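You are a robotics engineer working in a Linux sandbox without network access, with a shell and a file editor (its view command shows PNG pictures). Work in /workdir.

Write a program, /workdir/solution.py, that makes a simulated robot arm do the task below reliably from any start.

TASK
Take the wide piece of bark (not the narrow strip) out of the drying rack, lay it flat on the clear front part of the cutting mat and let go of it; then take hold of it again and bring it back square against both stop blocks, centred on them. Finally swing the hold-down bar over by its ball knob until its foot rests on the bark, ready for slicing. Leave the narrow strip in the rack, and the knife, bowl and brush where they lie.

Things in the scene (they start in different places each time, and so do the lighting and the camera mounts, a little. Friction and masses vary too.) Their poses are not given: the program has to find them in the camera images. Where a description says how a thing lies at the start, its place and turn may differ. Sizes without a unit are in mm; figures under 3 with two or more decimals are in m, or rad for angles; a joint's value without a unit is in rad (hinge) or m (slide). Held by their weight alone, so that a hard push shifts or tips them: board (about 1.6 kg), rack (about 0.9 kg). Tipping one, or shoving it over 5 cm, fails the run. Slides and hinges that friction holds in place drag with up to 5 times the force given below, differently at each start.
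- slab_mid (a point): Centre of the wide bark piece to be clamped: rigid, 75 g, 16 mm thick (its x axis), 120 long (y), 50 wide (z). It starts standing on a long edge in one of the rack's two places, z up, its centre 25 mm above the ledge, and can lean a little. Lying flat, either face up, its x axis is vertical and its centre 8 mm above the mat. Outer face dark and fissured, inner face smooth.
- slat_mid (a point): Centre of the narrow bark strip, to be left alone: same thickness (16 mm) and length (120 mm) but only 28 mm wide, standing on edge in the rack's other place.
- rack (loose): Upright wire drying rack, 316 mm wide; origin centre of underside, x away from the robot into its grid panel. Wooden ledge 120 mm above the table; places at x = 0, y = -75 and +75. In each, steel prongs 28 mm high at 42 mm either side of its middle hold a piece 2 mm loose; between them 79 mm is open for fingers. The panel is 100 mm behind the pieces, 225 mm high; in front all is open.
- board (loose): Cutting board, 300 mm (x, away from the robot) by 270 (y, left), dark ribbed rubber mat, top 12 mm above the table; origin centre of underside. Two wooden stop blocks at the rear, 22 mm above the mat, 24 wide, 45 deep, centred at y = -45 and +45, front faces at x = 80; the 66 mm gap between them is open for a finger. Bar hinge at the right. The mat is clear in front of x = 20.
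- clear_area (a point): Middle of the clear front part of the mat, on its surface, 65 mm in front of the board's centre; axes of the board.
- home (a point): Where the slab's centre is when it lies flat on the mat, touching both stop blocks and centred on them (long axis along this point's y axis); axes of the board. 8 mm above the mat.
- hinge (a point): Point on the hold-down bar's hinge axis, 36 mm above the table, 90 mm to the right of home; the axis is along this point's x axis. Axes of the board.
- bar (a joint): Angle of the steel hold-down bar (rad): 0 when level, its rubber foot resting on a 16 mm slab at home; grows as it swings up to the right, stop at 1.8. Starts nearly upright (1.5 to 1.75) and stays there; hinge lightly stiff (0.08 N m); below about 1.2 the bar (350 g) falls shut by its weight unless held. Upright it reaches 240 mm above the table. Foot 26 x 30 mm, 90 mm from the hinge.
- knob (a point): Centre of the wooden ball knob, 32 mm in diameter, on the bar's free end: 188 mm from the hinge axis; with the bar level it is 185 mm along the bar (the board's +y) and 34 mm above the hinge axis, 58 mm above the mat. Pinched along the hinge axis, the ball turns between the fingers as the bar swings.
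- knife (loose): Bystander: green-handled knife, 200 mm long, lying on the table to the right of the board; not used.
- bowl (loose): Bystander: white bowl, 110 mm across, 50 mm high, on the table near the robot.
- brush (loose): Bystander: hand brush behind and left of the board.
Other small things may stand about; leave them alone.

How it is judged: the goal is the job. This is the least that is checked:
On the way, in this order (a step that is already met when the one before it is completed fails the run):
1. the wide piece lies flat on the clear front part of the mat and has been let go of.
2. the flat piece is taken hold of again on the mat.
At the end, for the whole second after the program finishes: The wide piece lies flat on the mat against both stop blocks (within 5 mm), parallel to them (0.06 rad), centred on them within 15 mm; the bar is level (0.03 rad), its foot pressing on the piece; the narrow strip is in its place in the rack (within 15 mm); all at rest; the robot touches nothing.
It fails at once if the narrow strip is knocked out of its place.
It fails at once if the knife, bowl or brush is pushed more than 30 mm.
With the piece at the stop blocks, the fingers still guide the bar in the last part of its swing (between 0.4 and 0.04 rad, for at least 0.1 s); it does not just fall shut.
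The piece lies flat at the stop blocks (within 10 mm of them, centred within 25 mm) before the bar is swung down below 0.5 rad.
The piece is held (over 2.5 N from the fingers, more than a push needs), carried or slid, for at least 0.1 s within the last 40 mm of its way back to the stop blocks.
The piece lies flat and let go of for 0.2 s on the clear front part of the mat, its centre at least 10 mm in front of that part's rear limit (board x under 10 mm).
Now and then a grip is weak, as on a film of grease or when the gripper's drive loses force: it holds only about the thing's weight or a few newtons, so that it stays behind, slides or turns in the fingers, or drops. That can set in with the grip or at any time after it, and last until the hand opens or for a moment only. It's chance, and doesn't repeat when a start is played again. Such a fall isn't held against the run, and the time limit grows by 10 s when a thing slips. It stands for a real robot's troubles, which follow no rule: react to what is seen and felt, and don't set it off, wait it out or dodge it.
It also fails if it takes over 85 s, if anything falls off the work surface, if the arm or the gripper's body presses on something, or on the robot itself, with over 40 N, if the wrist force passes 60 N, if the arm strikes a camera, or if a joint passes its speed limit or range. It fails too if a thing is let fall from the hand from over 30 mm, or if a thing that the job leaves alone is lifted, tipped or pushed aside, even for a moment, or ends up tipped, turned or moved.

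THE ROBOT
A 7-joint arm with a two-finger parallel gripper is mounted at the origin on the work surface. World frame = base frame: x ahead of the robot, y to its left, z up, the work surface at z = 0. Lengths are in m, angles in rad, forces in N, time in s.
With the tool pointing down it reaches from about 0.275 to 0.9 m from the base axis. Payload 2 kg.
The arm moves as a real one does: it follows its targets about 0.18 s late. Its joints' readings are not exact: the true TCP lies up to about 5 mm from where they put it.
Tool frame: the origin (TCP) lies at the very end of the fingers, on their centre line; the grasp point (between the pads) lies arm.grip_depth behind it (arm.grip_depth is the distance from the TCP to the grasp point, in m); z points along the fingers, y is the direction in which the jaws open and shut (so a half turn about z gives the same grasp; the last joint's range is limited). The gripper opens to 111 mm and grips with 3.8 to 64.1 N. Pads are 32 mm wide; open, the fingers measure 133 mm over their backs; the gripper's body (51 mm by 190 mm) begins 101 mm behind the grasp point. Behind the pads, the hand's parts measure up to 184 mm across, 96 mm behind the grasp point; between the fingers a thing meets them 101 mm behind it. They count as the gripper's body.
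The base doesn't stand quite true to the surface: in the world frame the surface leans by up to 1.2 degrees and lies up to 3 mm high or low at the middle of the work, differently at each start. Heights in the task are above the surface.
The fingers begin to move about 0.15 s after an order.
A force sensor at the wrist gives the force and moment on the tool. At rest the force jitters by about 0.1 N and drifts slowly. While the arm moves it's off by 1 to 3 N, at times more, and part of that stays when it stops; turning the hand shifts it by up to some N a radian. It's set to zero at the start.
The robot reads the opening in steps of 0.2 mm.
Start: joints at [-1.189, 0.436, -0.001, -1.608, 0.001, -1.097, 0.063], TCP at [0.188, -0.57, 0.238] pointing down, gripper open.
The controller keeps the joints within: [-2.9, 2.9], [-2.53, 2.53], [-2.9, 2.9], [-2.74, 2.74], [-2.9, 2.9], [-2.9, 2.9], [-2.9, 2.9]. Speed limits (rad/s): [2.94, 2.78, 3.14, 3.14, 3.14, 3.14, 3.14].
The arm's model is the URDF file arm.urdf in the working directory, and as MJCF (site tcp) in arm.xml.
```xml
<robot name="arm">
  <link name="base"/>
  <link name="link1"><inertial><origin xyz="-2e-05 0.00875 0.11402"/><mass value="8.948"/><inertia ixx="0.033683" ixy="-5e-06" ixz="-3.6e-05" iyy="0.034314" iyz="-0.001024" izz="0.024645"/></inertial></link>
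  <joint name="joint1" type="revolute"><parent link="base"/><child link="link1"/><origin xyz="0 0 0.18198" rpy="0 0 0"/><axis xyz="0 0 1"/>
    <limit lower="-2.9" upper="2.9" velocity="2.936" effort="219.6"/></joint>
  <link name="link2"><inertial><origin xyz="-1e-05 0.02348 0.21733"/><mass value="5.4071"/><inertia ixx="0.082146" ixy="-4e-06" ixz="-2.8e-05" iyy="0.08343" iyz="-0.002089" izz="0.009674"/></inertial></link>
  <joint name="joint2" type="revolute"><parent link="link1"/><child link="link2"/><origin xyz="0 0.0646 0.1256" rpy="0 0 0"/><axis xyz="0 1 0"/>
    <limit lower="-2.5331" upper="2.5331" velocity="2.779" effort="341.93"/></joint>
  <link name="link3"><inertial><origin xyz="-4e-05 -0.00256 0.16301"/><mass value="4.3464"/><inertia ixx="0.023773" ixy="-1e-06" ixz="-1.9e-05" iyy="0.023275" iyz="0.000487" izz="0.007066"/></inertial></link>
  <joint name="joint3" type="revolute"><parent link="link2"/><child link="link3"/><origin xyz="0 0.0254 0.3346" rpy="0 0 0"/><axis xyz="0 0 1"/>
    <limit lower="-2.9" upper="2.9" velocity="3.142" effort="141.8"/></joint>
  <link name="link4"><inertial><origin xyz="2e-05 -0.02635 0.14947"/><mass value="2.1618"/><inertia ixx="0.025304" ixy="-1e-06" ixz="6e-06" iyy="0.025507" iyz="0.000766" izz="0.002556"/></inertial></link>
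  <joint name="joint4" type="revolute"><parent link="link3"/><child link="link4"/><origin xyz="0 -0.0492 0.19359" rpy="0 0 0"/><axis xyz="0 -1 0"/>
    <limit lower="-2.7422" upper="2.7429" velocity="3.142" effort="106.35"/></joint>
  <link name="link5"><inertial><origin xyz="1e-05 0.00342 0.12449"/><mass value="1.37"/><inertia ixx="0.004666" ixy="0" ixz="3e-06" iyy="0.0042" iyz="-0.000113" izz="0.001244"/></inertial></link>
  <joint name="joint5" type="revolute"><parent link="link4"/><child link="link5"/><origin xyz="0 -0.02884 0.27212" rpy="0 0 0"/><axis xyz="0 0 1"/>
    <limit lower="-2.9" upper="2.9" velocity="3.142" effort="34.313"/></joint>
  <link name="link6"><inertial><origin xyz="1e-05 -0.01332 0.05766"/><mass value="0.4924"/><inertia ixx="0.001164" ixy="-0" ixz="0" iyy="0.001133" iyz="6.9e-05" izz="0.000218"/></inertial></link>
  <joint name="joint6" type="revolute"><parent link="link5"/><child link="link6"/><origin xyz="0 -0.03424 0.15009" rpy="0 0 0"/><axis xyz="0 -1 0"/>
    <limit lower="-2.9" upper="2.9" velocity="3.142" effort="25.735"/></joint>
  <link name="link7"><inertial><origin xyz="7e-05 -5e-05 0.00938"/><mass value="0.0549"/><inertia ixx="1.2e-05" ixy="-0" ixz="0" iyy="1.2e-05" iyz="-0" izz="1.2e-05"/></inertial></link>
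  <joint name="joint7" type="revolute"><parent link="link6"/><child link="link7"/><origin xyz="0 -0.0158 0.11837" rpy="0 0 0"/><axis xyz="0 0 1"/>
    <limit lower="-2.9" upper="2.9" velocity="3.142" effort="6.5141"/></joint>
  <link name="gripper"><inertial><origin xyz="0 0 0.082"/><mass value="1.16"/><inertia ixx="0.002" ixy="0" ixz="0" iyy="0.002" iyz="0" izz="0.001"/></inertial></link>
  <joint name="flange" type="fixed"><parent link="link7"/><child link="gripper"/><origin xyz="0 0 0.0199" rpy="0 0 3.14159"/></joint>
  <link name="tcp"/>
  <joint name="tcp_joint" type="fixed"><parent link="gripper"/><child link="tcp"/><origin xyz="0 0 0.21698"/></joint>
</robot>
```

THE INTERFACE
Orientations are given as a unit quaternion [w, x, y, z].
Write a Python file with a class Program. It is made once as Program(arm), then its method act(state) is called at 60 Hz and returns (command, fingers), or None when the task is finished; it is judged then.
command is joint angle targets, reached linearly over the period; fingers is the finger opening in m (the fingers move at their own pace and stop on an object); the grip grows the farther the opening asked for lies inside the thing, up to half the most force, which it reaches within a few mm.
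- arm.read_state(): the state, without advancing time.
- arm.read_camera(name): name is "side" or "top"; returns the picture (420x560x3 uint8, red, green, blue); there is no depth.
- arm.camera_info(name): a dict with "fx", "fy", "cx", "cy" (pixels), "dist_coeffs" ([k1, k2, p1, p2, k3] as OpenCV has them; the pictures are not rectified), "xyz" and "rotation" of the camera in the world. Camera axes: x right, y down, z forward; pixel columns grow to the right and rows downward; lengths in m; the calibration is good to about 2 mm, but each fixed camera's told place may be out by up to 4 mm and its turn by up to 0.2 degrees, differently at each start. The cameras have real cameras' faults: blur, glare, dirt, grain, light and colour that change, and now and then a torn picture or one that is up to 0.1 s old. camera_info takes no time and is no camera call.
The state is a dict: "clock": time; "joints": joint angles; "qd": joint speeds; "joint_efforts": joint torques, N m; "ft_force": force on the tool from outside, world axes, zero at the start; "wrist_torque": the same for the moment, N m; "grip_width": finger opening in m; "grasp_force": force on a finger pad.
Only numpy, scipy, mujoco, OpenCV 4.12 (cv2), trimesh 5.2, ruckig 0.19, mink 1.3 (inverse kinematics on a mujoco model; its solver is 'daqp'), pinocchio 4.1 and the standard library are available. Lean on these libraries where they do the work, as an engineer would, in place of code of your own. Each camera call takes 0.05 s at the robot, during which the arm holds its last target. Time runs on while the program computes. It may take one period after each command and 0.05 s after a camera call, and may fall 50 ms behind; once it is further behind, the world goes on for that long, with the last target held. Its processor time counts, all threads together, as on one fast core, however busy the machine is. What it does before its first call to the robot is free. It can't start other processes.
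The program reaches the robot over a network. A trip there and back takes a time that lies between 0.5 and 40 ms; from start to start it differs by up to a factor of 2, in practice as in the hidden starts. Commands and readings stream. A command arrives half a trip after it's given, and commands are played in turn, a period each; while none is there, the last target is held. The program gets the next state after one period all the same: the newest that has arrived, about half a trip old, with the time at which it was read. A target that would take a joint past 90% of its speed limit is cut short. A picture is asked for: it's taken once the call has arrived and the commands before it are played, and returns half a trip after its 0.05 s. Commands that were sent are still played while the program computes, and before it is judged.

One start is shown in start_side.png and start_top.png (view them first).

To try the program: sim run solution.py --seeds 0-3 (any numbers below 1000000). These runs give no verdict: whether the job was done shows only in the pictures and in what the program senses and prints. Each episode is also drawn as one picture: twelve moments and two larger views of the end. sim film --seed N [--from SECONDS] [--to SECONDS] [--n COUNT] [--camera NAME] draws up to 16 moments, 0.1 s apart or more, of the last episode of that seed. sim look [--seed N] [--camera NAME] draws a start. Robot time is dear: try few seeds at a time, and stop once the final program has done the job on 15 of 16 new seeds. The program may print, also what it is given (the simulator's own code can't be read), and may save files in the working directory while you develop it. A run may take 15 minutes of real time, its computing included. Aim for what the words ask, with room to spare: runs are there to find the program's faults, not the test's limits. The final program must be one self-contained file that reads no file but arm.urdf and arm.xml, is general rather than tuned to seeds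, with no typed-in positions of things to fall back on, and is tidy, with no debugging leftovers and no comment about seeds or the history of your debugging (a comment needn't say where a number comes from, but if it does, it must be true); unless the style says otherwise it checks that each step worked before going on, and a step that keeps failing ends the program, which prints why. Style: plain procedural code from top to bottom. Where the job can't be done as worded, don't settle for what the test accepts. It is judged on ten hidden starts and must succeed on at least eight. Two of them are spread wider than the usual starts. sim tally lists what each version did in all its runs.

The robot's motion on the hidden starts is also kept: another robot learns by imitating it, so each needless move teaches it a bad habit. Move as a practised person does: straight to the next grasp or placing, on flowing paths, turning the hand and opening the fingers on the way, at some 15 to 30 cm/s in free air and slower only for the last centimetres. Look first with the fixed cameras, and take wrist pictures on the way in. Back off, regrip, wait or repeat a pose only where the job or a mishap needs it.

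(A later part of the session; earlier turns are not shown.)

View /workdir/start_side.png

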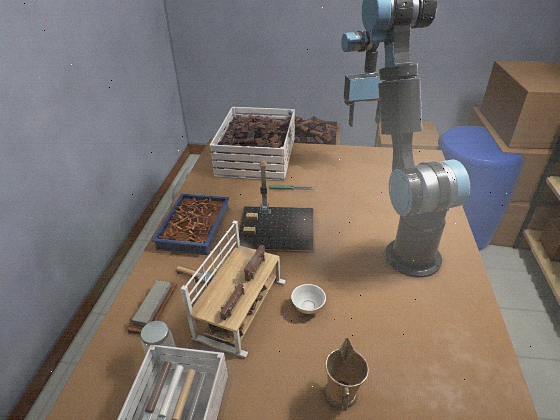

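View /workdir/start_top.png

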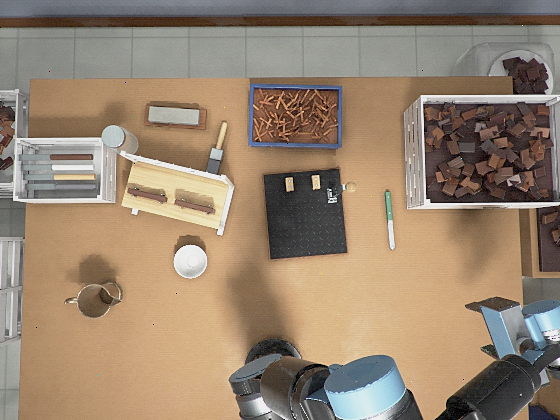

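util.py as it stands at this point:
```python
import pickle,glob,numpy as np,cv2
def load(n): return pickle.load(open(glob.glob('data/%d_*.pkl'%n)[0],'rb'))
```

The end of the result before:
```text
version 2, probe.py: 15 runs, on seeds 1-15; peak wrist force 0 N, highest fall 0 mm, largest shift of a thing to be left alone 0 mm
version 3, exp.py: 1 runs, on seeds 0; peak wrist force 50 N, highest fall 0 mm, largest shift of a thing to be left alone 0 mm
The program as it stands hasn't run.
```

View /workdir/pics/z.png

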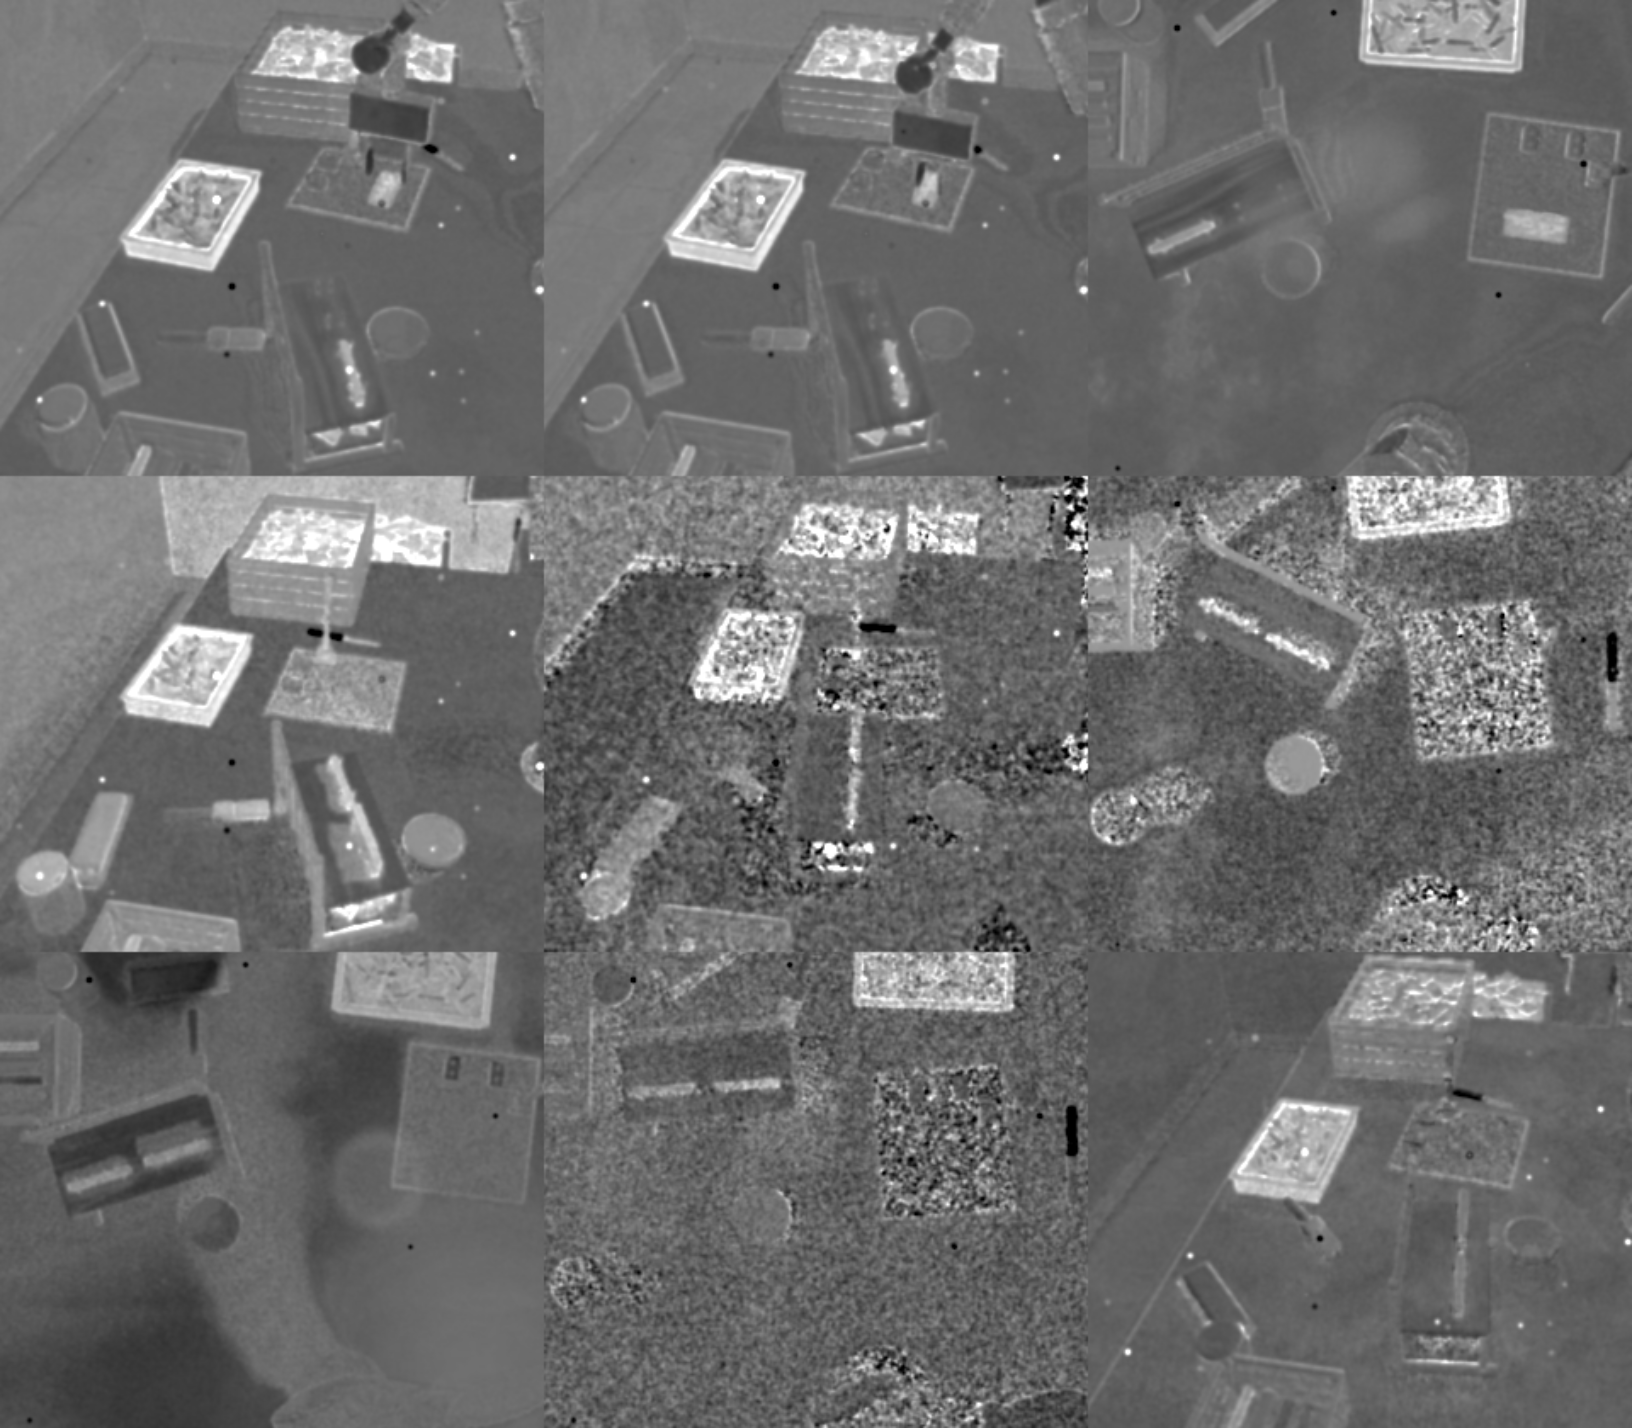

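```bash
cd /workdir; cat > solution.py <<'E'
"""Take the wide bark out of the rack, lay it flat, bring it to the stop blocks and clamp it.

The job is a generator that yields one (joint targets, finger opening) per control period.
A hand pose is [x, y, z, yaw, tilt, opening]: the jaws open along the yaw direction, and
tilt leans the hand from the vertical towards it.
"""
import itertools
from types import SimpleNamespace

import cv2
import mink
import mujoco
import numpy as np
from scipy.optimize import least_squares
from scipy.spatial import cKDTree
from scipy.spatial.transform import Rotation

cv2.setNumThreads(1)

# Shapes (m). Board points are measured from the mat's surface, rack points from the ledge's.
THICK, LENGTH, WIDE, NARROW = 0.016, 0.120, 0.050, 0.028
ON_EDGE, FLAT = np.array([THICK, LENGTH, WIDE]), np.array([WIDE, LENGTH, THICK])
BEVEL = np.array([0.0, 0.002, 0.002])      # rounded edges make a piece look this much smaller
LEDGE_HEIGHT, PLACES = 0.120, (-0.075, 0.075)
LEDGE = ((0.022, 0, -0.003), (0.156, 0.316, 0.006))      # boxes are (centre, size)
PANEL = ((0.100, 0, -0.0075), (0.016, 0.332, 0.225))
PRONGS = [((0, y + side, 0.014), (0.028, 0.005, 0.028)) for y in PLACES for side in (-0.042, 0.042)]
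MAT_HEIGHT = 0.012
MAT = ((0, 0, 0), (0.292, 0.263, 0))
BLOCKS = [((0.1025, y, 0.011), (0.045, 0.024, 0.022)) for y in (-0.045, 0.045)]
RAISED_BAR = ((0.055, -0.115, 0.114), (0.050, 0.080, 0.228))
CLEAR_AREA, CLEAR_LIMIT = np.array([-0.065, 0, THICK / 2]), 0.020
HOME = np.array([0.055, 0, THICK / 2])
HINGE = np.array([0.055, -0.090, 0.024])
KNOB_ALONG, KNOB_ABOVE, KNOB_SIZE = 0.185, 0.034, 0.032
CORNERS = np.array(list(itertools.product((-0.5, 0.5), repeat=3)))

# Motion.
DT = 1 / 60
FAST, TURN_RATE, FINGER_RATE = 0.27, 1.1, 0.15
HAND_DOWN = np.array([[0.0, 1, 0], [1, 0, 0], [0, 0, -1]])
UP = np.array([0.0, 0, 1])
TRAVEL_HEIGHT = 0.30        # fingertips clear the raised bar and the rack's panel
EDGE_GRIP = 0.028           # fingertips above the lower edge of a standing piece
FLAT_GRIP = 0.006           # fingertips above the underside of a lying piece
KNOB_GRIP = 0.014           # fingertips below the ball's centre
LEAN = np.pi / 4            # as far as the hand leans with its body clear of the stop blocks
FIRM, LIGHT = 0.006, 0.0015  # how far inside a thing the fingers are sent
TRIES = 6

bot = SimpleNamespace()     # the robot, its latest state and the latest commanded pose
scene = SimpleNamespace()   # what the cameras have found


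class Stop(Exception):
    """The job cannot go on; the message says why."""


# ---------------------------------------------------------------- geometry

def frame(x, y, z, yaw=0.0, pitch=0.0):
    c, s, cp, sp = np.cos(yaw), np.sin(yaw), np.cos(pitch), np.sin(pitch)
    return np.array([[c * cp, -s, c * sp, x], [s * cp, c, s * sp, y], [-sp, 0, cp, z], [0, 0, 0, 1]])


def to_world(T, points):
    return np.asarray(points) @ T[:3, :3].T + T[:3, 3]


def to_local(T, points):
    return (np.asarray(points) - T[:3, 3]) @ T[:3, :3]


def yaw_of(T):
    return np.arctan2(T[1, 0], T[0, 0])


def nearest_yaw(yaw, reference):
    """The yaw closest to the reference that differs by whole half turns."""
    return reference + (yaw - reference + np.pi / 2) % np.pi - np.pi / 2


def box(T, centre, size):
    return to_world(T, CORNERS * size + centre)


def on_bar(angle, along=KNOB_ALONG, above=KNOB_ABOVE):
    """A point of the bar (by default the knob) in the board's frame."""
    c, s = np.cos(angle), np.sin(angle)
    return HINGE + [0, along * c - above * s, along * s + above * c]


def piece_at(T, flat):
    """The wide piece: its frame has x across it, y along it and z up."""
    return SimpleNamespace(frame=T, flat=flat, size=FLAT if flat else ON_EDGE)


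def over_ledge(point):
    return np.all(np.abs(to_local(scene.rack, point) - LEDGE[0])[:2] < np.array(LEDGE[1][:2]) / 2)


def lies_in_clear_area(piece):
    corners = to_local(scene.board, box(piece.frame, 0, piece.size))
    on_mat = np.all(np.abs(corners[:, :2]) < np.array(MAT[1][:2]) / 2)
    return piece.flat and on_mat and corners[:, 0].max() < CLEAR_LIMIT


def lies_at_home(piece):
    gap, sideways, _ = to_local(scene.board, piece.frame[:3, 3]) - HOME
    skew = nearest_yaw(yaw_of(piece.frame) - yaw_of(scene.board), 0)
    return piece.flat and abs(gap) < 0.004 and abs(sideways) < 0.009 and abs(skew) < 0.05


# ---------------------------------------------------------------- pictures

def take_view(name):
    """An undistorted median of three pictures, which removes grain and torn frames."""
    info = bot.arm.camera_info(name)
    a, b, c = (bot.arm.read_camera(name) for _ in range(3))
    median = np.maximum(np.minimum(a, b), np.minimum(np.maximum(a, b), c))
    K = np.array([[info["fx"], 0, info["cx"]], [0, info["fy"], info["cy"]], [0, 0, 1]])
    rgb = cv2.undistort(median.astype(np.float32), K, np.asarray(info["dist_coeffs"]))
    R = Rotation.from_quat(np.roll(info["rotation"], -1)).as_matrix()
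    return SimpleNamespace(name=name, matrix=K @ np.c_[R.T, -R.T @ info["xyz"]], shift=np.zeros(2), rgb=rgb,
                           light=cv2.GaussianBlur(rgb[..., :2].mean(2), (0, 0), 0.6))


def project(view, points):
    h = points @ view.matrix[:, :3].T + view.matrix[:, 3]
    return h[..., :2] / h[..., 2:] + view.shift


def sample(image, pixels):
    pixels = pixels.astype(np.float32)
    return cv2.remap(image, pixels[..., 0], pixels[..., 1], cv2.INTER_LINEAR, borderMode=cv2.BORDER_REPLICATE)


def silhouette(view, solids):
    """How much of each pixel the solids cover."""
    mask = np.zeros(view.light.shape, np.uint8)
    for pixels in project(view, np.array(solids)):
        cv2.fillConvexPoly(mask, cv2.convexHull(np.round(pixels * 16).astype(np.int32)), 255, cv2.LINE_AA, 4)
    eroded = cv2.erode(mask, cv2.getStructuringElement(cv2.MORPH_CROSS, (3, 3)))
    return (mask.astype(np.float32) + eroded) / 510


def search(view, image, plane, extent, patches, size, yaws, cell=0.005):
    """Match a pattern against the image laid onto a plane, within +-extent of the plane's origin.

    The pattern is a rectangle of value 0 with patches (x, y, size x, size y, value) on it.
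    Returns the best normalised correlation and the pattern's frame.
    """
    n = int(np.hypot(*size) / 2 / cell)
    nx, ny = (int(e / cell) + n for e in extent)
    grid = np.mgrid[-nx:nx + 1, -ny:ny + 1, 0:1][..., 0].transpose(1, 2, 0) * cell
    plan = sample(image, project(view, to_world(plane, grid)))
    plan -= plan.mean()
    u, v = np.mgrid[-n:n + 1, -n:n + 1] * cell
    best = (-np.inf, plane)
    for yaw in yaws:
        x, y = u * np.cos(yaw) + v * np.sin(yaw), v * np.cos(yaw) - u * np.sin(yaw)
        mask = ((np.abs(x) < size[0] / 2) & (np.abs(y) < size[1] / 2)).astype(np.float32)
        pattern = np.zeros_like(mask)
        for px, py, sx, sy, value in patches:
            pattern += value * (np.clip((sx / 2 - np.abs(x - px)) / cell + 0.5, 0, 1)
                                * np.clip((sy / 2 - np.abs(y - py)) / cell + 0.5, 0, 1))
        pattern = (pattern - (pattern * mask).sum() / mask.sum()) * mask
        match, total, squares = (cv2.matchTemplate(a, b, cv2.TM_CCORR)
                                 for a, b in ((plan, pattern), (plan, mask), (plan * plan, mask)))
        spread = squares - total ** 2 / mask.sum() + 0.01 * mask.sum()
        score = match / np.sqrt(spread) / np.linalg.norm(pattern)
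        i, j = np.unravel_index(score.argmax(), score.shape)
        if score[i, j] > best[0]:
            best = (score[i, j], plane @ frame(*grid[i + n, j + n], yaw))
    return best


def find_edges(view, image, solids, signs, reach):
    """For points on the solids' outlines, find the nearby step in the image (NaN: hidden).

    A sign is +1 for a solid darker than its surroundings, -1 for a lighter one.
    """
    rows = []
    for k, pixels in enumerate(project(view, solids)):
        hull = cv2.convexHull(pixels.astype(np.float32), returnPoints=False).ravel()
        for a, b in zip(hull, np.roll(hull, -1)):
            side = pixels[b] - pixels[a]
            length = np.hypot(*side)
            for f in np.linspace(0, 1, min(int(length / 2), 14) + 2)[1:-1]:
                rows.append((k, a, b, f, *(pixels[a] + f * side), side[1] / length, -side[0] / length))
    rows = np.array(rows)
    (k, a, b), start, normal = rows[:, :3].T.astype(int), rows[:, 4:6], rows[:, 6:8]
    offsets = np.arange(-reach, reach + 0.01, 0.25)
    line = start[:, None] + offsets[:, None] * normal[:, None]
    across, along = 0.7 * normal[:, None], 0.7 * normal[:, None, ::-1] * [1, -1]
    step = sum(sample(image, line + across + t) - sample(image, line - across + t) for t in (along, -along))
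    step = np.where(np.isnan(step).any(1, keepdims=True), 0, step) * np.array(signs)[k, None]
    peak = (step * np.exp(-0.5 * (offsets / reach) ** 2)).argmax(1)
    inner = np.clip(peak, 1, len(offsets) - 2)
    low, top, high = (step[np.arange(len(k)), inner + i] for i in (-1, 0, 1))
    offset = offsets[inner] + 0.25 * np.clip((high - low) / np.maximum(4 * top - 2 * low - 2 * high, 1e-6), -1, 1)
    typical = np.array([max(np.percentile(top[k == s], 80), 1e-3) for s in range(len(solids))])
    return SimpleNamespace(solid=k, a=a, b=b, fraction=rows[:, 3:4], normal=normal,
                           found=start + offset[:, None] * normal,
                           weight=np.clip(top / typical[k], 0, 1) * (peak == inner))


def fit_outlines(views, images, model, signs, guess, spread, reaches=(5, 3, 2, 1.5)):
    """Parameters, near the guess, for which the outlines of model(parameters) lie on the images' edges."""
    guess, spread = np.array(guess, float), np.array(spread, float)

    def misfit(z, edges, scale):
        solids = model(guess + z * spread)
        parts = [z]
        for view, e in zip(views, edges):
            points = solids[e.solid, e.a] * (1 - e.fraction) + solids[e.solid, e.b] * e.fraction
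            miss = ((project(view, points) - e.found) * e.normal).sum(1)
            parts.append(e.weight * np.sign(miss) * scale * np.sqrt(np.log1p((miss / scale) ** 2)) / 0.6)
        return np.concatenate(parts)

    z = np.zeros(len(guess))
    for reach in reaches:
        solids = model(guess + z * spread)
        edges = [find_edges(view, image, solids, signs, reach) for view, image in zip(views, images)]
        z = least_squares(misfit, z, args=(edges, reach / 4), max_nfev=5).x
    return guess + z * spread


def vote(view, a, b):
    """Positive if the pixels on which two silhouettes disagree have colours that favour the first."""
    def colours(mask):
        log = np.log(view.rgb[mask] + 20)
        grey = log.mean(1, keepdims=True)
        return np.c_[grey, 2 * (log - grey)]

    either, disputed = np.maximum(a, b), np.abs(a - b) > 0.3
    around = (cv2.dilate(either, np.ones((15, 15))) > 0.5) & (cv2.dilate(either, np.ones((3, 3))) < 0.1)
    to_bark, to_rest = (cKDTree(colours(mask)).query(colours(disputed), 4)[0].mean(1) + 0.02
                        for mask in (np.minimum(a, b) > 0.9, around))
    return ((to_rest - to_bark) / (to_rest + to_bark)) @ (a - b)[disputed]


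# ---------------------------------------------------------------- finding things

def work_plane(height):
    """A level plane through the middle of the arm's reach, and the extent of that reach."""
    return frame(0.55, 0.1, height), (0.3, 0.55)


def board_solids(board):
    return [box(board, *shape) for shape in [MAT] + BLOCKS]


def survey():
    """Find the surface, the board, the rack and the bar; return the wide piece."""
    views = [take_view("top"), take_view("side")]
    shade = np.log(views[0].light + 20)
    board_score, board = search(views[0], shade, *work_plane(MAT_HEIGHT),
                                [(0, 0, *MAT[1][:2], -1)] + [(*c[:2], *s[:2], 1) for c, s in BLOCKS],
                                (0.34, 0.31), np.arange(-0.7, 0.71, 0.07))
    rack_score, rack = search(views[0], shade, *work_plane(LEDGE_HEIGHT + NARROW),
                              [(0, y, THICK + 0.002, LENGTH, -1) for y in PLACES],
                              (0.09, 0.30), np.arange(-1.0, 1.01, 0.05))
    if board_score < 0.5 or rack_score < 0.35:
        raise Stop("the top camera does not show both the board and the rack")

    # Parameters: surface height and slopes, board, rack, each piece's shift and lean, each camera's pixel shift.
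    guess = [0, 0, 0, *board[:2, 3], yaw_of(board), *rack[:2, 3], yaw_of(rack)] + [0] * 8
    spread = [0.002, 0.008, 0.008] + [0.02, 0.02, 0.1] * 2 + [0.004, 0.03] * 2 + [0.8] * 4
    middle = (board[:2, 3] + rack[:2, 3]) / 2

    def lay_out(p, heights):
        surface = frame(0, 0, p[0] - p[1:3] @ middle)
        surface[:3, :3] = Rotation.from_rotvec([p[2], -p[1], 0]).as_matrix()
        scene.board = surface @ frame(p[3], p[4], MAT_HEIGHT, p[5])
        scene.rack = surface @ frame(p[6], p[7], LEDGE_HEIGHT, p[8])
        views[0].shift, views[1].shift = p[13:15], p[15:17]
        pieces = [scene.rack @ frame(0, y + shift, 0, 0, lean) @ frame(0, 0, h / 2)
                  for y, (shift, lean), h in zip(PLACES, p[9:13].reshape(2, 2), heights)]
        return pieces, [box(T, 0, (THICK, LENGTH, h) - BEVEL) for T, h in zip(pieces, heights)]

    def model(p, heights):
        solids = lay_out(p, heights)[1]
        return np.array(board_solids(scene.board) + solids)

    orders, fits, masks = ((WIDE, NARROW), (NARROW, WIDE)), [], []
    for heights in orders:
        fits.append(fit_outlines(views, [view.light for view in views], lambda p: model(p, heights),
                                 (1, -1, -1, 1, 1), guess, spread))
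        solids = lay_out(fits[-1], heights)[1]
        masks.append([silhouette(view, solids) for view in views])
    wide = int(sum(vote(view, a, b) for view, a, b in zip(views, *masks)) < 0)
    pieces, _ = lay_out(fits[wide], orders[wide])
    scene.strip = pieces[1 - wide]
    scene.start_views = {view.name: view for view in views}
    for view, mask in zip(views, masks[wide]):
        remember_background(view, box(pieces[wide], 0, ON_EDGE))
    scene.bar_angle = find_bar(views, 1.4, 1.82)
    return piece_at(pieces[wide], flat=False)


def remember_background(view, piece_solid):
    """Keep the view as it would be without the piece, and the colour that bark has in its light."""
    hole = cv2.dilate((silhouette(view, [piece_solid]) > 0).astype(np.uint8), np.ones((5, 5)))
    view.background = cv2.inpaint(view.rgb.astype(np.uint8), hole, 3, cv2.INPAINT_TELEA).astype(np.float32)
    mat, surround = (silhouette(view, [box(scene.board, 0, np.array(MAT[1]) * f)]) > 0.5 for f in (0.9, 1.5))
    mat_colour = np.median(view.rgb[mat], 0)
    table_colour = np.percentile(view.rgb[surround & ~mat], 65, axis=0)
    view.bark_colour = (mat_colour + [0.41, 0.24, 0.22] * (table_colour - mat_colour)).astype(np.float32)


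def view_of_bark(name):
    """A new view, with a map that runs from 0 where nothing has changed to 1 where bark has appeared."""
    view, start = take_view(name), scene.start_views[name]
    view.shift = start.shift
    gain = np.median((start.rgb[::7, ::7] + 5) / (view.rgb[::7, ::7] + 5), axis=(0, 1))
    mostly_hue = np.float32([[0.12, 0.12, 0.12], [1, -1, 0], [0, 0.7, -0.7]])
    change, expected = (cv2.GaussianBlur(cv2.transform(colour - start.background, mostly_hue), (0, 0), 0.7)
                        for colour in (view.rgb * gain, start.bark_colour))
    view.bark = np.clip((change * expected).sum(2) / ((expected ** 2).sum(2) + 30), -0.3, 1.3)
    return view


def fit_piece(views, piece, height_spread):
    """Refine the piece's pose, leaving out what the rack hides from the side."""
    hiding = [box(scene.rack, *PANEL), box(scene.strip, 0, (THICK, LENGTH, NARROW))]
    if not over_ledge(piece.frame[:3, 3]):
        hiding.append(box(scene.rack, *LEDGE))
    images = [np.where(silhouette(view, hiding) > 0.3, np.float32(np.nan), view.bark)
              if view.name == "side" else view.bark for view in views]
    p = fit_outlines(views, images, lambda p: box(piece.frame @ frame(*p), 0, piece.size - BEVEL)[None], (-1,),
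                     [0, 0, 0, 0], [0.008, 0.008, height_spread, 0.08], (3, 2, 1.5))
    return piece_at(piece.frame @ frame(*p), piece.flat)


def find_piece_near(expected):
    """Look from the side, under the hand, for the piece about where it should be; None if it is not there."""
    view = view_of_bark("side")
    across, _, height = expected.size
    score, T = search(view, view.bark, expected.frame, (0.02, 0.03), [(0, 0, across, LENGTH + 0.7 * height, 1)],
                      (across + 0.03, LENGTH + 0.05), np.arange(-0.3, 0.31, 0.05), cell=0.0025)
    if score < 0.6:
        return None
    return fit_piece([view], piece_at(T, expected.flat), 1e-5)


def find_piece_anywhere():
    """With the arm out of the way, find the board again, and the piece lying or standing on any surface."""
    views = [view_of_bark("top"), view_of_bark("side")]
    p = fit_outlines(views, [view.light for view in views],
                     lambda p: np.array(board_solids(scene.board @ frame(p[0], p[1], 0, p[2]))),
                     (1, -1, -1), [0, 0, 0], [0.01, 0.01, 0.05])
    scene.board = scene.board @ frame(p[0], p[1], 0, p[2])
    candidates = []
    for flat, (across, _, height) in ((True, FLAT), (False, ON_EDGE + [0.004, 0, 0])):
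        pattern = [(0, 0, across, LENGTH, 1)], (0.09, LENGTH + 0.04)
        _, T = search(views[0], views[0].bark, *work_plane(height), *pattern, np.arange(0, np.pi, 0.13))
        for support in (scene.board @ frame(0, 0, -MAT_HEIGHT), scene.board, scene.rack):
            plane = support @ frame(*to_local(support, T[:3, 3])[:2], height / 2, yaw_of(T) - yaw_of(support))
            _, placed = search(views[0], views[0].bark, plane, (0.04, 0.04), *pattern, np.arange(-0.2, 0.21, 0.05))
            piece = fit_piece(views, piece_at(placed, flat), 0.002)
            candidates.append((sum(overlap(view, piece) for view in views) / 2, piece))
    score, piece = max(candidates, key=lambda candidate: candidate[0])
    if score < 0.3:
        raise Stop("the wide piece is nowhere to be seen")
    return piece


def overlap(view, piece):
    """Correlation between the piece's silhouette and the bark seen around it."""
    mask = silhouette(view, [box(piece.frame, 0, piece.size)])
    near = cv2.dilate(mask, np.ones((21, 21))) > 0
    return np.corrcoef(mask[near], view.bark[near])[0, 1] if near.any() else 0.0


def find_bar(views, low, high):
    """The bar's angle at which the knob's rim stands out best, with the knob wood-coloured inside it."""
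    angles = np.arange(low, high, 0.004)
    turn = np.linspace(0, 2 * np.pi, 24, endpoint=False)
    ring = np.c_[np.cos(turn), np.sin(turn)]
    score = np.zeros(len(angles))
    for view in views:
        log = np.log(cv2.GaussianBlur(view.rgb, (0, 0), 0.5) + 20)
        wood = np.median(log[silhouette(view, board_solids(scene.board)[1:]) > 0.9], 0)
        by_offset = []
        for offset in (-0.002, 0, 0.002):
            knobs = to_world(scene.board, [on_bar(angle) + [offset, 0, 0] for angle in angles])
            centres = project(view, knobs)[:, None]
            radius = np.linalg.norm(project(view, knobs + [KNOB_SIZE / 2, 0, 0])[:, None] - centres, axis=2, keepdims=True)
            core, inside, outside = (sample(log, centres + r * ring) for r in (radius / 2, radius - 0.9, radius + 0.9))
            rim = np.sqrt(np.linalg.norm(outside - inside, axis=2)).mean(1)
            by_offset.append(rim - 0.3 * np.median(np.linalg.norm(core - wood, axis=2), axis=1))
        score += np.max(by_offset, axis=0) * (1.0 if view.name == "top" else 0.5)
    return angles[score.argmax()]


# ---------------------------------------------------------------- moving

def connect(arm):
    model = mujoco.MjModel.from_xml_path("arm.xml")
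    bot.arm, bot.target, bot.measured = arm, mink.Configuration(model), mink.Configuration(model)
    bot.hand_task = mink.FrameTask("tcp", "site", position_cost=1.0, orientation_cost=0.5)
    bot.elbow_task = mink.PostureTask(model, cost=[0, 0, 0.02, 0, 0, 0, 0])
    bot.elbow_task.set_target(np.zeros(7))


def measured_hand():
    bot.measured.update(bot.state["joints"])
    return bot.measured.get_transform_frame_to_world("tcp", "site").as_matrix()


def command(pose):
    bot.pose = np.array(pose)
    T = frame(*pose[:5])
    T[:3, :3] = T[:3, :3] @ HAND_DOWN
    bot.hand_task.set_target(mink.SE3.from_matrix(T))
    for _ in range(2):
        step = mink.solve_ik(bot.target, [bot.hand_task, bot.elbow_task], 1.0, "daqp", 1e-6)
        bot.target.integrate_inplace(step, 1.0)
    return bot.target.q.copy(), float(pose[5])


def pose_at(T, point, opening, tilt=0.0):
    """The hand at a point of a frame, its jaws along the frame's x axis."""
    return np.r_[to_world(T, point), yaw_of(T), tilt, opening]


def shifted(displacement=(0, 0, 0), opening=None):
    """The present commanded pose, displaced or with another opening."""
    return np.r_[bot.pose[:3] + displacement, bot.pose[3:5], bot.pose[5] if opening is None else opening]


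def plan(legs, blend):
    """Poses, one per period, through the legs (pose, speed), with corners rounded over blend seconds."""
    poses, times = [bot.pose], [0.0]
    for pose, speed in legs:
        change = np.abs(pose - poses[-1])
        times.append(times[-1] + max(np.linalg.norm(change[:3]) / speed, change[3:5].max() / TURN_RATE,
                                     change[5] / FINGER_RATE, 1e-3))
        poses.append(pose)
    n = int(blend / DT)
    window = np.hanning(n + 2)[1:-1]
    clock = np.arange(1 - n, times[-1] / DT + n) * DT
    return np.transpose([np.convolve(np.interp(clock, times, column), window / window.sum(), "valid")
                         for column in np.transpose(poses)])


def move(legs, blend=0.4, until=lambda: False, settle=0.0):
    """Follow the legs and let the arm catch up for settle seconds; True if until() cut that short."""
    path = list(plan(legs, blend))
    for pose in path + path[-1:] * int(settle / DT):
        yield command(pose)
        if until():
            return True
    return False


def wait(seconds):
    for _ in range(int(seconds / DT)):
        yield command(bot.pose)


def contact(direction, threshold, goal, within):
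    """A test for a sudden push along direction near the goal. It stops the hand where it is.

    The sensor's offset wanders with the motion, so the force is compared with its own recent past.
    """
    history = []

    def touched():
        history.append(bot.state["ft_force"] @ direction)
        here = measured_hand()[:3, 3]
        if len(history) < 12 or np.linalg.norm(here - goal[:3]) > within:
            return False
        if history[-1] - np.median(history[-30:-8]) < threshold:
            return False
        bot.pose[:3] = here + 0.0003 * direction
        return True
    return touched


def holds(size):
    return abs(bot.state["grip_width"] - size) < 0.005


def pinch(size, squeeze, rate):
    """Close on a thing of known size. If one finger meets it first, the hand steps over to centre on it."""
    jaw = frame(*bot.pose[:5])[:3, 0]
    yield from wait(0.1)
    rest, centred = bot.state["ft_force"] @ jaw, False
    for _ in range(int(3.0 / DT)):
        push, slack = bot.state["ft_force"] @ jaw - rest, bot.state["grip_width"] - size
        if not centred and abs(push) > 2.0 and slack > 0.002:
            bot.pose, centred = shifted(jaw * np.sign(push) * slack / 2, bot.state["grip_width"]), True
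            yield from wait(0.15)
        yield command(shifted(opening=max(bot.pose[5] - rate * DT, size - squeeze)))
        if bot.pose[5] <= size - squeeze and slack < 0.002 and bot.state["grasp_force"] > 4.0:
            break
        if bot.pose[5] <= size - squeeze and slack < -squeeze + 0.0005:
            return False
    return holds(size)


# ---------------------------------------------------------------- the steps of the job

def choose_grip(piece, height, opening):
    """The frame of the most central grip on the piece that keeps the hand clear of the rack and the board's fittings."""
    x, y, z = piece.frame[:3, 3]
    yaw = nearest_yaw(yaw_of(piece.frame), np.arctan2(y, x) - 0.3)      # keeps the last joint within its range
    fingers = [(side * (opening / 2 + out), across, up) for side in (-1, 1) for out in (0, 0.011)
               for across in np.linspace(-0.016, 0.016, 9) for up in np.linspace(0, 0.11, 23)]
    body = list(itertools.product(np.linspace(-0.095, 0.095, 20), np.linspace(-0.026, 0.026, 5),
                                  np.linspace(0.108, 0.2, 19)))
    obstacles = [(scene.rack, shape) for shape in [LEDGE, PANEL] + PRONGS]
    obstacles += [(scene.board, shape) for shape in BLOCKS + [RAISED_BAR]]
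    obstacles += [(scene.strip, (0, (THICK, LENGTH, NARROW)))]
    for offset in (0, 0.015, -0.015, 0.03, -0.03, 0.045, -0.045):
        T = frame(x, y, z - piece.size[2] / 2 + height, yaw) @ frame(0, offset, 0)
        hand = to_world(T, fingers + body)
        if not any((np.abs(to_local(F, hand) - centre) < np.array(size) / 2 + 0.002).all(1).any()
                   for F, (centre, size) in obstacles):
            return T
    raise Stop("there is no room for the fingers where the wide piece lies")


def route_to(above):
    """Legs to a pose: direct from close by, otherwise over the top of the bar and the rack."""
    distance = np.linalg.norm(above[:2] - bot.pose[:2])
    if distance < 0.06:
        return [(above, 0.15)]
    legs = []
    for share, height in ((0.0 if bot.pose[2] < 0.2 else 0.4, TRAVEL_HEIGHT), (1.0, TRAVEL_HEIGHT - 0.045)):
        pose = bot.pose + share * (above - bot.pose)
        pose[2] = max(pose[2], height)
        legs.append((pose, FAST))
    return legs + [(above, FAST)]


def take(piece):
    """Grip the piece across its x axis from above; return the grip's frame, or None if the fingers missed."""
    across, _, tall = piece.size
    height, opening = (FLAT_GRIP if piece.flat else EDGE_GRIP), across + 0.026
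    grip = choose_grip(piece, height, opening)
    goal = pose_at(grip, (0, 0, 0), opening if piece.flat else opening - 0.006)
    legs = route_to(pose_at(grip, (0, 0, tall - height + 0.012), opening))
    if not piece.flat:
        legs += [(goal, 0.07)]
    elif lies_in_clear_area(piece):
        legs += [(pose_at(grip, (0, 0, 0.004), opening), 0.06), (goal, 0.015)]
    else:
        legs += [(goal, 0.015)]
    if (yield from move(legs, 0.45, contact(UP, 5.0, goal, 0.03))):
        yield from move([(shifted(0.002 * UP), 0.05)], 0.1)
    held = yield from pinch(across, FIRM, 0.08 if piece.flat else 0.04)
    return frame(*bot.pose[:4]) if held else None


def way_out(grip, goal):
    """Legs that lift the piece over the prongs or blocks and, from the ledge, past the rack's right end."""
    lifted = shifted(0.055 * UP)
    legs = [(lifted, 0.13)]
    if over_ledge(grip[:3, 3]):
        start, end = to_local(scene.rack, [lifted[:3], goal[:3]])
        share = np.clip((-0.23 - start[1]) / min(end[1] - start[1], -1e-3), 0, 1)
        x, y, _ = start + share * (end - start)
        past = to_world(scene.rack, (min(x, 0.01), y, start[2]))
        legs.append((np.r_[past, lifted[3] + share * (goal[3] - lifted[3]), lifted[4:]], FAST))
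    return legs


def lay_flat(piece):
    """Carry a standing piece to the clear area, lean it over on its lower edge and let it down on a finger.

    Returns where the piece should be now.
    """
    grip = yield from take(piece)
    if grip is None:
        return piece
    closed = bot.pose[5]
    edge = CLEAR_AREA - [WIDE / 2, 0, THICK / 2]
    tips = edge + to_world(frame(0, 0, 0, 0, LEAN), (-THICK / 2, 0, EDGE_GRIP))

    def leaning(height, back=0.0, opening=closed):
        return pose_at(scene.board, tips + [back, 0, height], opening, LEAN)

    touched = contact(UP, 4.0, leaning(0), 0.03)
    legs = way_out(grip, leaning(0)) + [(leaning(0.025), FAST), (leaning(0.007), 0.06), (leaning(-0.008), 0.02)]
    yield from move(legs, 0.4, lambda: not holds(THICK) or touched(), settle=0.1)
    if not holds(THICK):
        return piece
    height = to_local(scene.board, bot.pose[:3])[2] - tips[2]
    ajar = THICK + 0.011
    yield from move([(leaning(height, 0, ajar), 0.05), (leaning(height, 0.034, ajar), 0.06),
                     (leaning(height + 0.015, 0.040, ajar), 0.1),
                     (pose_at(scene.board, CLEAR_AREA + 0.035 * UP, WIDE + 0.026), 0.15)], 0.3)
    return piece_at(scene.board @ frame(*CLEAR_AREA), flat=True)


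def set_down(limit):
    """Lower the lying piece until the mat takes its weight, and open the fingers."""
    goal = shifted((limit - bot.pose[2]) * UP)
    yield from move([(goal, 0.015)], 0.1, contact(UP, 4.0, goal, 0.03), settle=0.1)
    yield from move([(shifted(opening=WIDE + 0.024), 0.1)], 0.1, settle=0.15)


def fetch_to_clear_area(piece):
    """Bring a piece that has fallen flat elsewhere to the clear area; return where it should be now."""
    grip = yield from take(piece)
    if grip is None:
        return piece
    offset = to_local(grip, piece.frame[:3, 3])[1]
    goal = pose_at(scene.board, CLEAR_AREA + [0, -offset, FLAT_GRIP - THICK / 2], bot.pose[5])
    legs = way_out(grip, goal) + [(goal + np.r_[h * UP, 0, 0, 0], speed) for h, speed in ((0.05, FAST), (0.012, 0.1))]
    if (yield from move(legs, until=lambda: not holds(WIDE))):
        return piece
    yield from set_down(goal[2] - 0.005)
    return piece_at(scene.board @ frame(*CLEAR_AREA), flat=True)


def bring_home(piece):
    """Carry the lying piece just above the mat until it meets the stop blocks; return where it should be now."""
    grip = yield from take(piece)
    if grip is None:
        return piece
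    closed, start, forward = bot.pose[5], to_local(scene.board, bot.pose[:3]), scene.board[:3, 0]
    offset = to_local(grip, piece.frame[:3, 3])[1]

    def short_of_stops(gap):
        return pose_at(scene.board, (HOME[0] - gap, -offset, start[2] + 0.004), closed)

    def slipping():
        return not holds(WIDE) or bot.state["grasp_force"] < 3.5

    touched = contact(forward, 3.0, short_of_stops(0), 0.02)
    legs = [(shifted(0.004 * UP), 0.04), (short_of_stops(0.025), 0.18), (short_of_stops(0.008), 0.07),
            (short_of_stops(-0.012), 0.02)]
    stopped = yield from move(legs, 0.3, lambda: slipping() or touched(), settle=0.15)
    reached = to_local(scene.board, bot.pose[:3])
    scene.home_by_touch = reached[0] if stopped and not slipping() else None
    yield from set_down(bot.pose[2] - 0.006)
    return piece_at(scene.board @ frame(min(reached[0], HOME[0]), reached[1] + offset, HOME[2]), flat=True)


def stand_clear():
    """Lift the hand and take it aside so that both cameras see the whole work."""
    rise = shifted(max(TRAVEL_HEIGHT - bot.pose[2], 0) * UP)
    aside = np.r_[bot.park[:2], TRAVEL_HEIGHT, 0, 0, bot.pose[5]]
    yield from move([(rise, FAST), (aside, FAST)], settle=0.15)


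def knob_pose(angle, opening, lift=0.0):
    """The hand on the knob. The knob is in line with home, whose depth has been felt at the stop blocks."""
    point = on_bar(angle) + [scene.home_by_touch - HOME[0], 0, lift - KNOB_GRIP]
    return pose_at(scene.board, point, opening)


def swing_bar():
    """Pinch the knob and guide the bar down onto the piece; True if the foot was felt to land with the bar level."""
    angle, opening = scene.bar_angle, KNOB_SIZE + 0.026
    goal = knob_pose(angle, opening)
    if angle > 1.2 and bot.pose[2] < 0.1:
        beside = np.r_[bot.pose[:2], goal[2] - 0.02, goal[3:]]      # the open fingers slide sideways around the bar
        legs = [(beside, FAST), (goal, 0.18)]
    else:
        legs = route_to(knob_pose(angle, opening, 0.04)) + [(goal, 0.08)]
    yield from move(legs)
    if not (yield from pinch(KNOB_SIZE, LIGHT, 0.05)):
        return False

    closed, level = bot.pose[5], knob_pose(0, 0)
    error = np.r_[bot.pose[:3] - goal[:3], 0, 0, 0]
    raised = max(angle, 0.3)        # a bar that has fallen shut is lifted again and set down gently
    stages = ((angle, raised, 0.12), (raised, 0.16, 0.18), (0.16, 0.04, 0.07), (0.04, -0.06, 0.025))
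    legs = [(knob_pose(a, closed) + error, speed) for first, last, speed in stages for a in np.linspace(first, last, 20)[1:]]
    landed, give, rest = contact(UP, 4.5, level, 0.03), np.zeros(3), bot.state["ft_force"].copy()
    hinge, axis = to_world(scene.board, HINGE), scene.board[:3, 0]
    for pose in plan(legs, 0.35):
        # The hinge decides the path: yield slowly to any force along the bar or along the hinge axis.
        spoke = np.cross(axis, np.cross(pose[:3] + KNOB_GRIP * UP - hinge, axis))
        for direction in (spoke / np.linalg.norm(spoke), axis):
            push = (bot.state["ft_force"] - rest) @ direction
            give += direction * np.clip(push - np.clip(push, -3.0, 3.0), -6.0, 6.0) * 0.0008 * DT
        yield command(pose + np.r_[give, 0, 0, 0])
        if bot.state["grip_width"] < KNOB_SIZE - 0.001 and bot.state["grasp_force"] < 1.0:
            return False
        if landed():
            return abs(bot.pose[2] - level[2]) < 0.009
    return False


def let_go_of_knob():
    yield from move([(shifted(opening=KNOB_SIZE + 0.026), 0.1), (shifted(0.06 * UP, KNOB_SIZE + 0.026), 0.18)],
                    0.3, settle=0.2)


def job():
    piece = survey()
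    yield bot.state["joints"], bot.state["grip_width"]
    hand = measured_hand()
    bot.target.update(bot.state["joints"])
    bot.pose = np.r_[hand[:3, 3], np.arctan2(hand[1, 1], hand[0, 1]), 0, bot.state["grip_width"]]
    bot.park, scene.home_by_touch = bot.pose.copy(), None

    # The piece: whatever the cameras show decides the next step, so a slip needs no special path.
    for _ in range(TRIES + 2):
        if not piece.flat:
            expected = yield from lay_flat(piece)
        elif lies_in_clear_area(piece):
            expected = yield from bring_home(piece)
        else:
            expected = yield from fetch_to_clear_area(piece)
        if bot.pose[5] < piece.size[0]:
            print("The piece is not in the fingers; looking for it.")
            yield from move([(shifted(opening=piece.size[0] + 0.026), FAST)], 0.1, settle=0.3)
        piece = find_piece_near(expected)
        if piece is None:
            yield from stand_clear()
            piece = find_piece_anywhere()
        if scene.home_by_touch is not None and lies_at_home(piece):
            break
    else:
        raise Stop("the wide piece could not be brought to the stop blocks")

    # The bar.
    for _ in range(TRIES):
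        clamped = yield from swing_bar()
        yield from let_go_of_knob()
        if clamped:
            print("Done: the wide piece is clamped at the stop blocks.")
            return
        print("The bar did not come down in the fingers; looking for the knob.")
        yield from stand_clear()
        scene.bar_angle = find_bar([view_of_bark("top"), view_of_bark("side")], -0.1, 1.82)
    raise Stop("the bar could not be guided down onto the piece")


class Program:
    def __init__(self, arm):
        connect(arm)
        self.steps = job()

    def act(self, state):
        bot.state = state
        try:
            return next(self.steps, None)
        except Stop as reason:
            print(f"Stopped: {reason}.")
            return None
E
cat > t4.py <<'E'
from util import *; import solution as s, time, sys, glob
np.set_printoptions(linewidth=200,suppress=True,precision=3)
class A:
    def __init__(a,d): a.d=d; a.i=0
    def camera_info(a,c): return a.d[c+'_info']
    def read_camera(a,c): a.i+=1; return a.d[c][a.i%3]
os_=s.search
def srch(*a,**k):
    r=os_(*a,**k); print(round(float(r[0]),2),end=' '); return r
s.search=srch
out=[]
for i in range(16):
    s.bot.arm=A(load(i)); t=time.time(); p=s.survey(); t=time.time()-t
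    V=list(s.scene.start_views.values())
    print(i,s.to_local(s.scene.rack,p.frame[:3,3]),s.scene.board[2],'bar',[round(s.find_bar(v,lo,1.82),3) for v,lo in((V,1.4),(V,-.1),(V[:1],1.4),(V[1:],1.4))],V[0].bark_colour.round(),round(t,2))
    row=[]
    for v in V:
        k=s.to_world(s.scene.board,s.on_bar(s.scene.bar_angle)); c=s.project(v,k); r=np.linalg.norm(s.project(v,k+[.016,0,0])-c); o=c.astype(int)-14
        im=cv2.resize(v.rgb[o[1]:o[1]+28,o[0]:o[0]+28].astype(np.uint8),None,fx=7,fy=7,interpolation=cv2.INTER_CUBIC)
        for a in np.arange(0,6.28,.5): cv2.circle(im,tuple(((c-o+.5+r*np.array([np.cos(a),np.sin(a)]))*7).astype(int)),1,(0,255,0),-1)
        row.append(im)
    out.append(np.hstack(row))
cv2.imwrite('pics/z.png',np.vstack([np.hstack(out[k*4:k*4+4]) for k in range(4)])[...,::-1])
E
OMP_NUM_THREADS=1 python t4.py
```

View /workdir/pics/z.png

```text
0.89 0.7 0 [ 0.    -0.075  0.025] [-0.002  0.015  1.     0.009] bar [np.float64(1.764), np.float64(1.764), np.float64(1.764), np.float64(1.728)] [103.  75.  65.] 0.59
0.82 0.64 1 [ 0.001 -0.074  0.025] [-0.005  0.003  1.     0.01 ] bar [np.float64(1.72), np.float64(1.72), np.float64(1.716), np.float64(1.8)] [93. 71. 63.] 0.53
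0.85 0.74 2 [ 0.    -0.076  0.025] [-0.003  0.011  1.     0.008] bar [np.float64(1.612), np.float64(0.984), np.float64(1.608), np.float64(1.644)] [74. 53. 45.] 0.45
0.87 0.65 3 [-0.    -0.073  0.025] [0.009 0.003 1.    0.01 ] bar [np.float64(1.508), np.float64(1.508), np.float64(1.508), np.float64(1.596)] [98. 74. 65.] 0.41
0.91 0.62 4 [-0.     0.072  0.025] [-0.004  0.006  1.     0.01 ] bar [np.float64(1.512), np.float64(1.512), np.float64(1.512), np.float64(1.632)] [97. 72. 67.] 0.35
0.85 0.66 5 [0.    0.072 0.025] [-0.006  0.003  1.     0.01 ] bar [np.float64(1.72), np.float64(1.72), np.float64(1.72), np.float64(1.52)] [77. 55. 47.] 0.49
0.91 0.76 6 [0.    0.074 0.025] [0.001 0.015 1.    0.009] bar [np.float64(1.496), np.float64(1.012), np.float64(1.496), np.float64(1.424)] [99. 78. 74.] 0.71
0.88 0.66 7 [0.    0.074 0.025] [0.004 0.014 1.    0.009] bar [np.float64(1.568), np.float64(1.568), np.float64(1.568), np.float64(1.588)] [94. 70. 60.] 0.61
0.88 0.79 8 [0.    0.072 0.025] [-0.004  0.001  1.     0.01 ] bar [np.float64(1.716), np.float64(1.716), np.float64(1.716), np.float64(1.816)] [72. 50. 43.] 0.44
0.88 0.69 9 [-0.    -0.072  0.025] [-0.003 -0.007  1.     0.01 ] bar [np.float64(1.636), np.float64(1.636), np.float64(1.632), np.float64(1.66)] [144. 114. 100.] 0.39
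0.87 0.75 10 [ 0.    -0.073  0.025] [ 0.002 -0.005  1.     0.011] bar [np.float64(1.588), np.float64(1.588), np.float64(1.588), np.float64(1.52)] [116.  82.  71.] 0.38
0.88 0.72 11 [ 0.    -0.076  0.025] [-0.007  0.011  1.     0.007] bar [np.float64(1.616), np.float64(1.616), np.float64(1.628), np.float64(1.604)] [111.  82.  74.] 0.44
0.69 0.67 12 [ 0.    -0.076  0.025] [ 0.004 -0.005  1.     0.013] bar [np.float64(1.532), np.float64(1.532), np.float64(1.532), np.float64(1.536)] [181. 165. 158.] 0.44
0.88 0.69 13 [0.    0.075 0.025] [-0.003  0.003  1.     0.011] bar [np.float64(1.596), np.float64(1.596), np.float64(1.596), np.float64(1.62)] [82. 62. 55.] 0.37
0.82 0.59 14 [-0.    -0.076  0.025] [ 0.004 -0.003  1.     0.012] bar [np.float64(1.656), np.float64(1.656), np.float64(1.656), np.float64(1.684)] [105.  85.  78.] 0.39
0.86 0.74 15 [ 0.001 -0.077  0.025] [0.001 0.016 1.    0.007] bar [np.float64(1.6), np.float64(1.028), np.float64(1.6), np.float64(1.82)] [104.  79.  70.] 0.39
```

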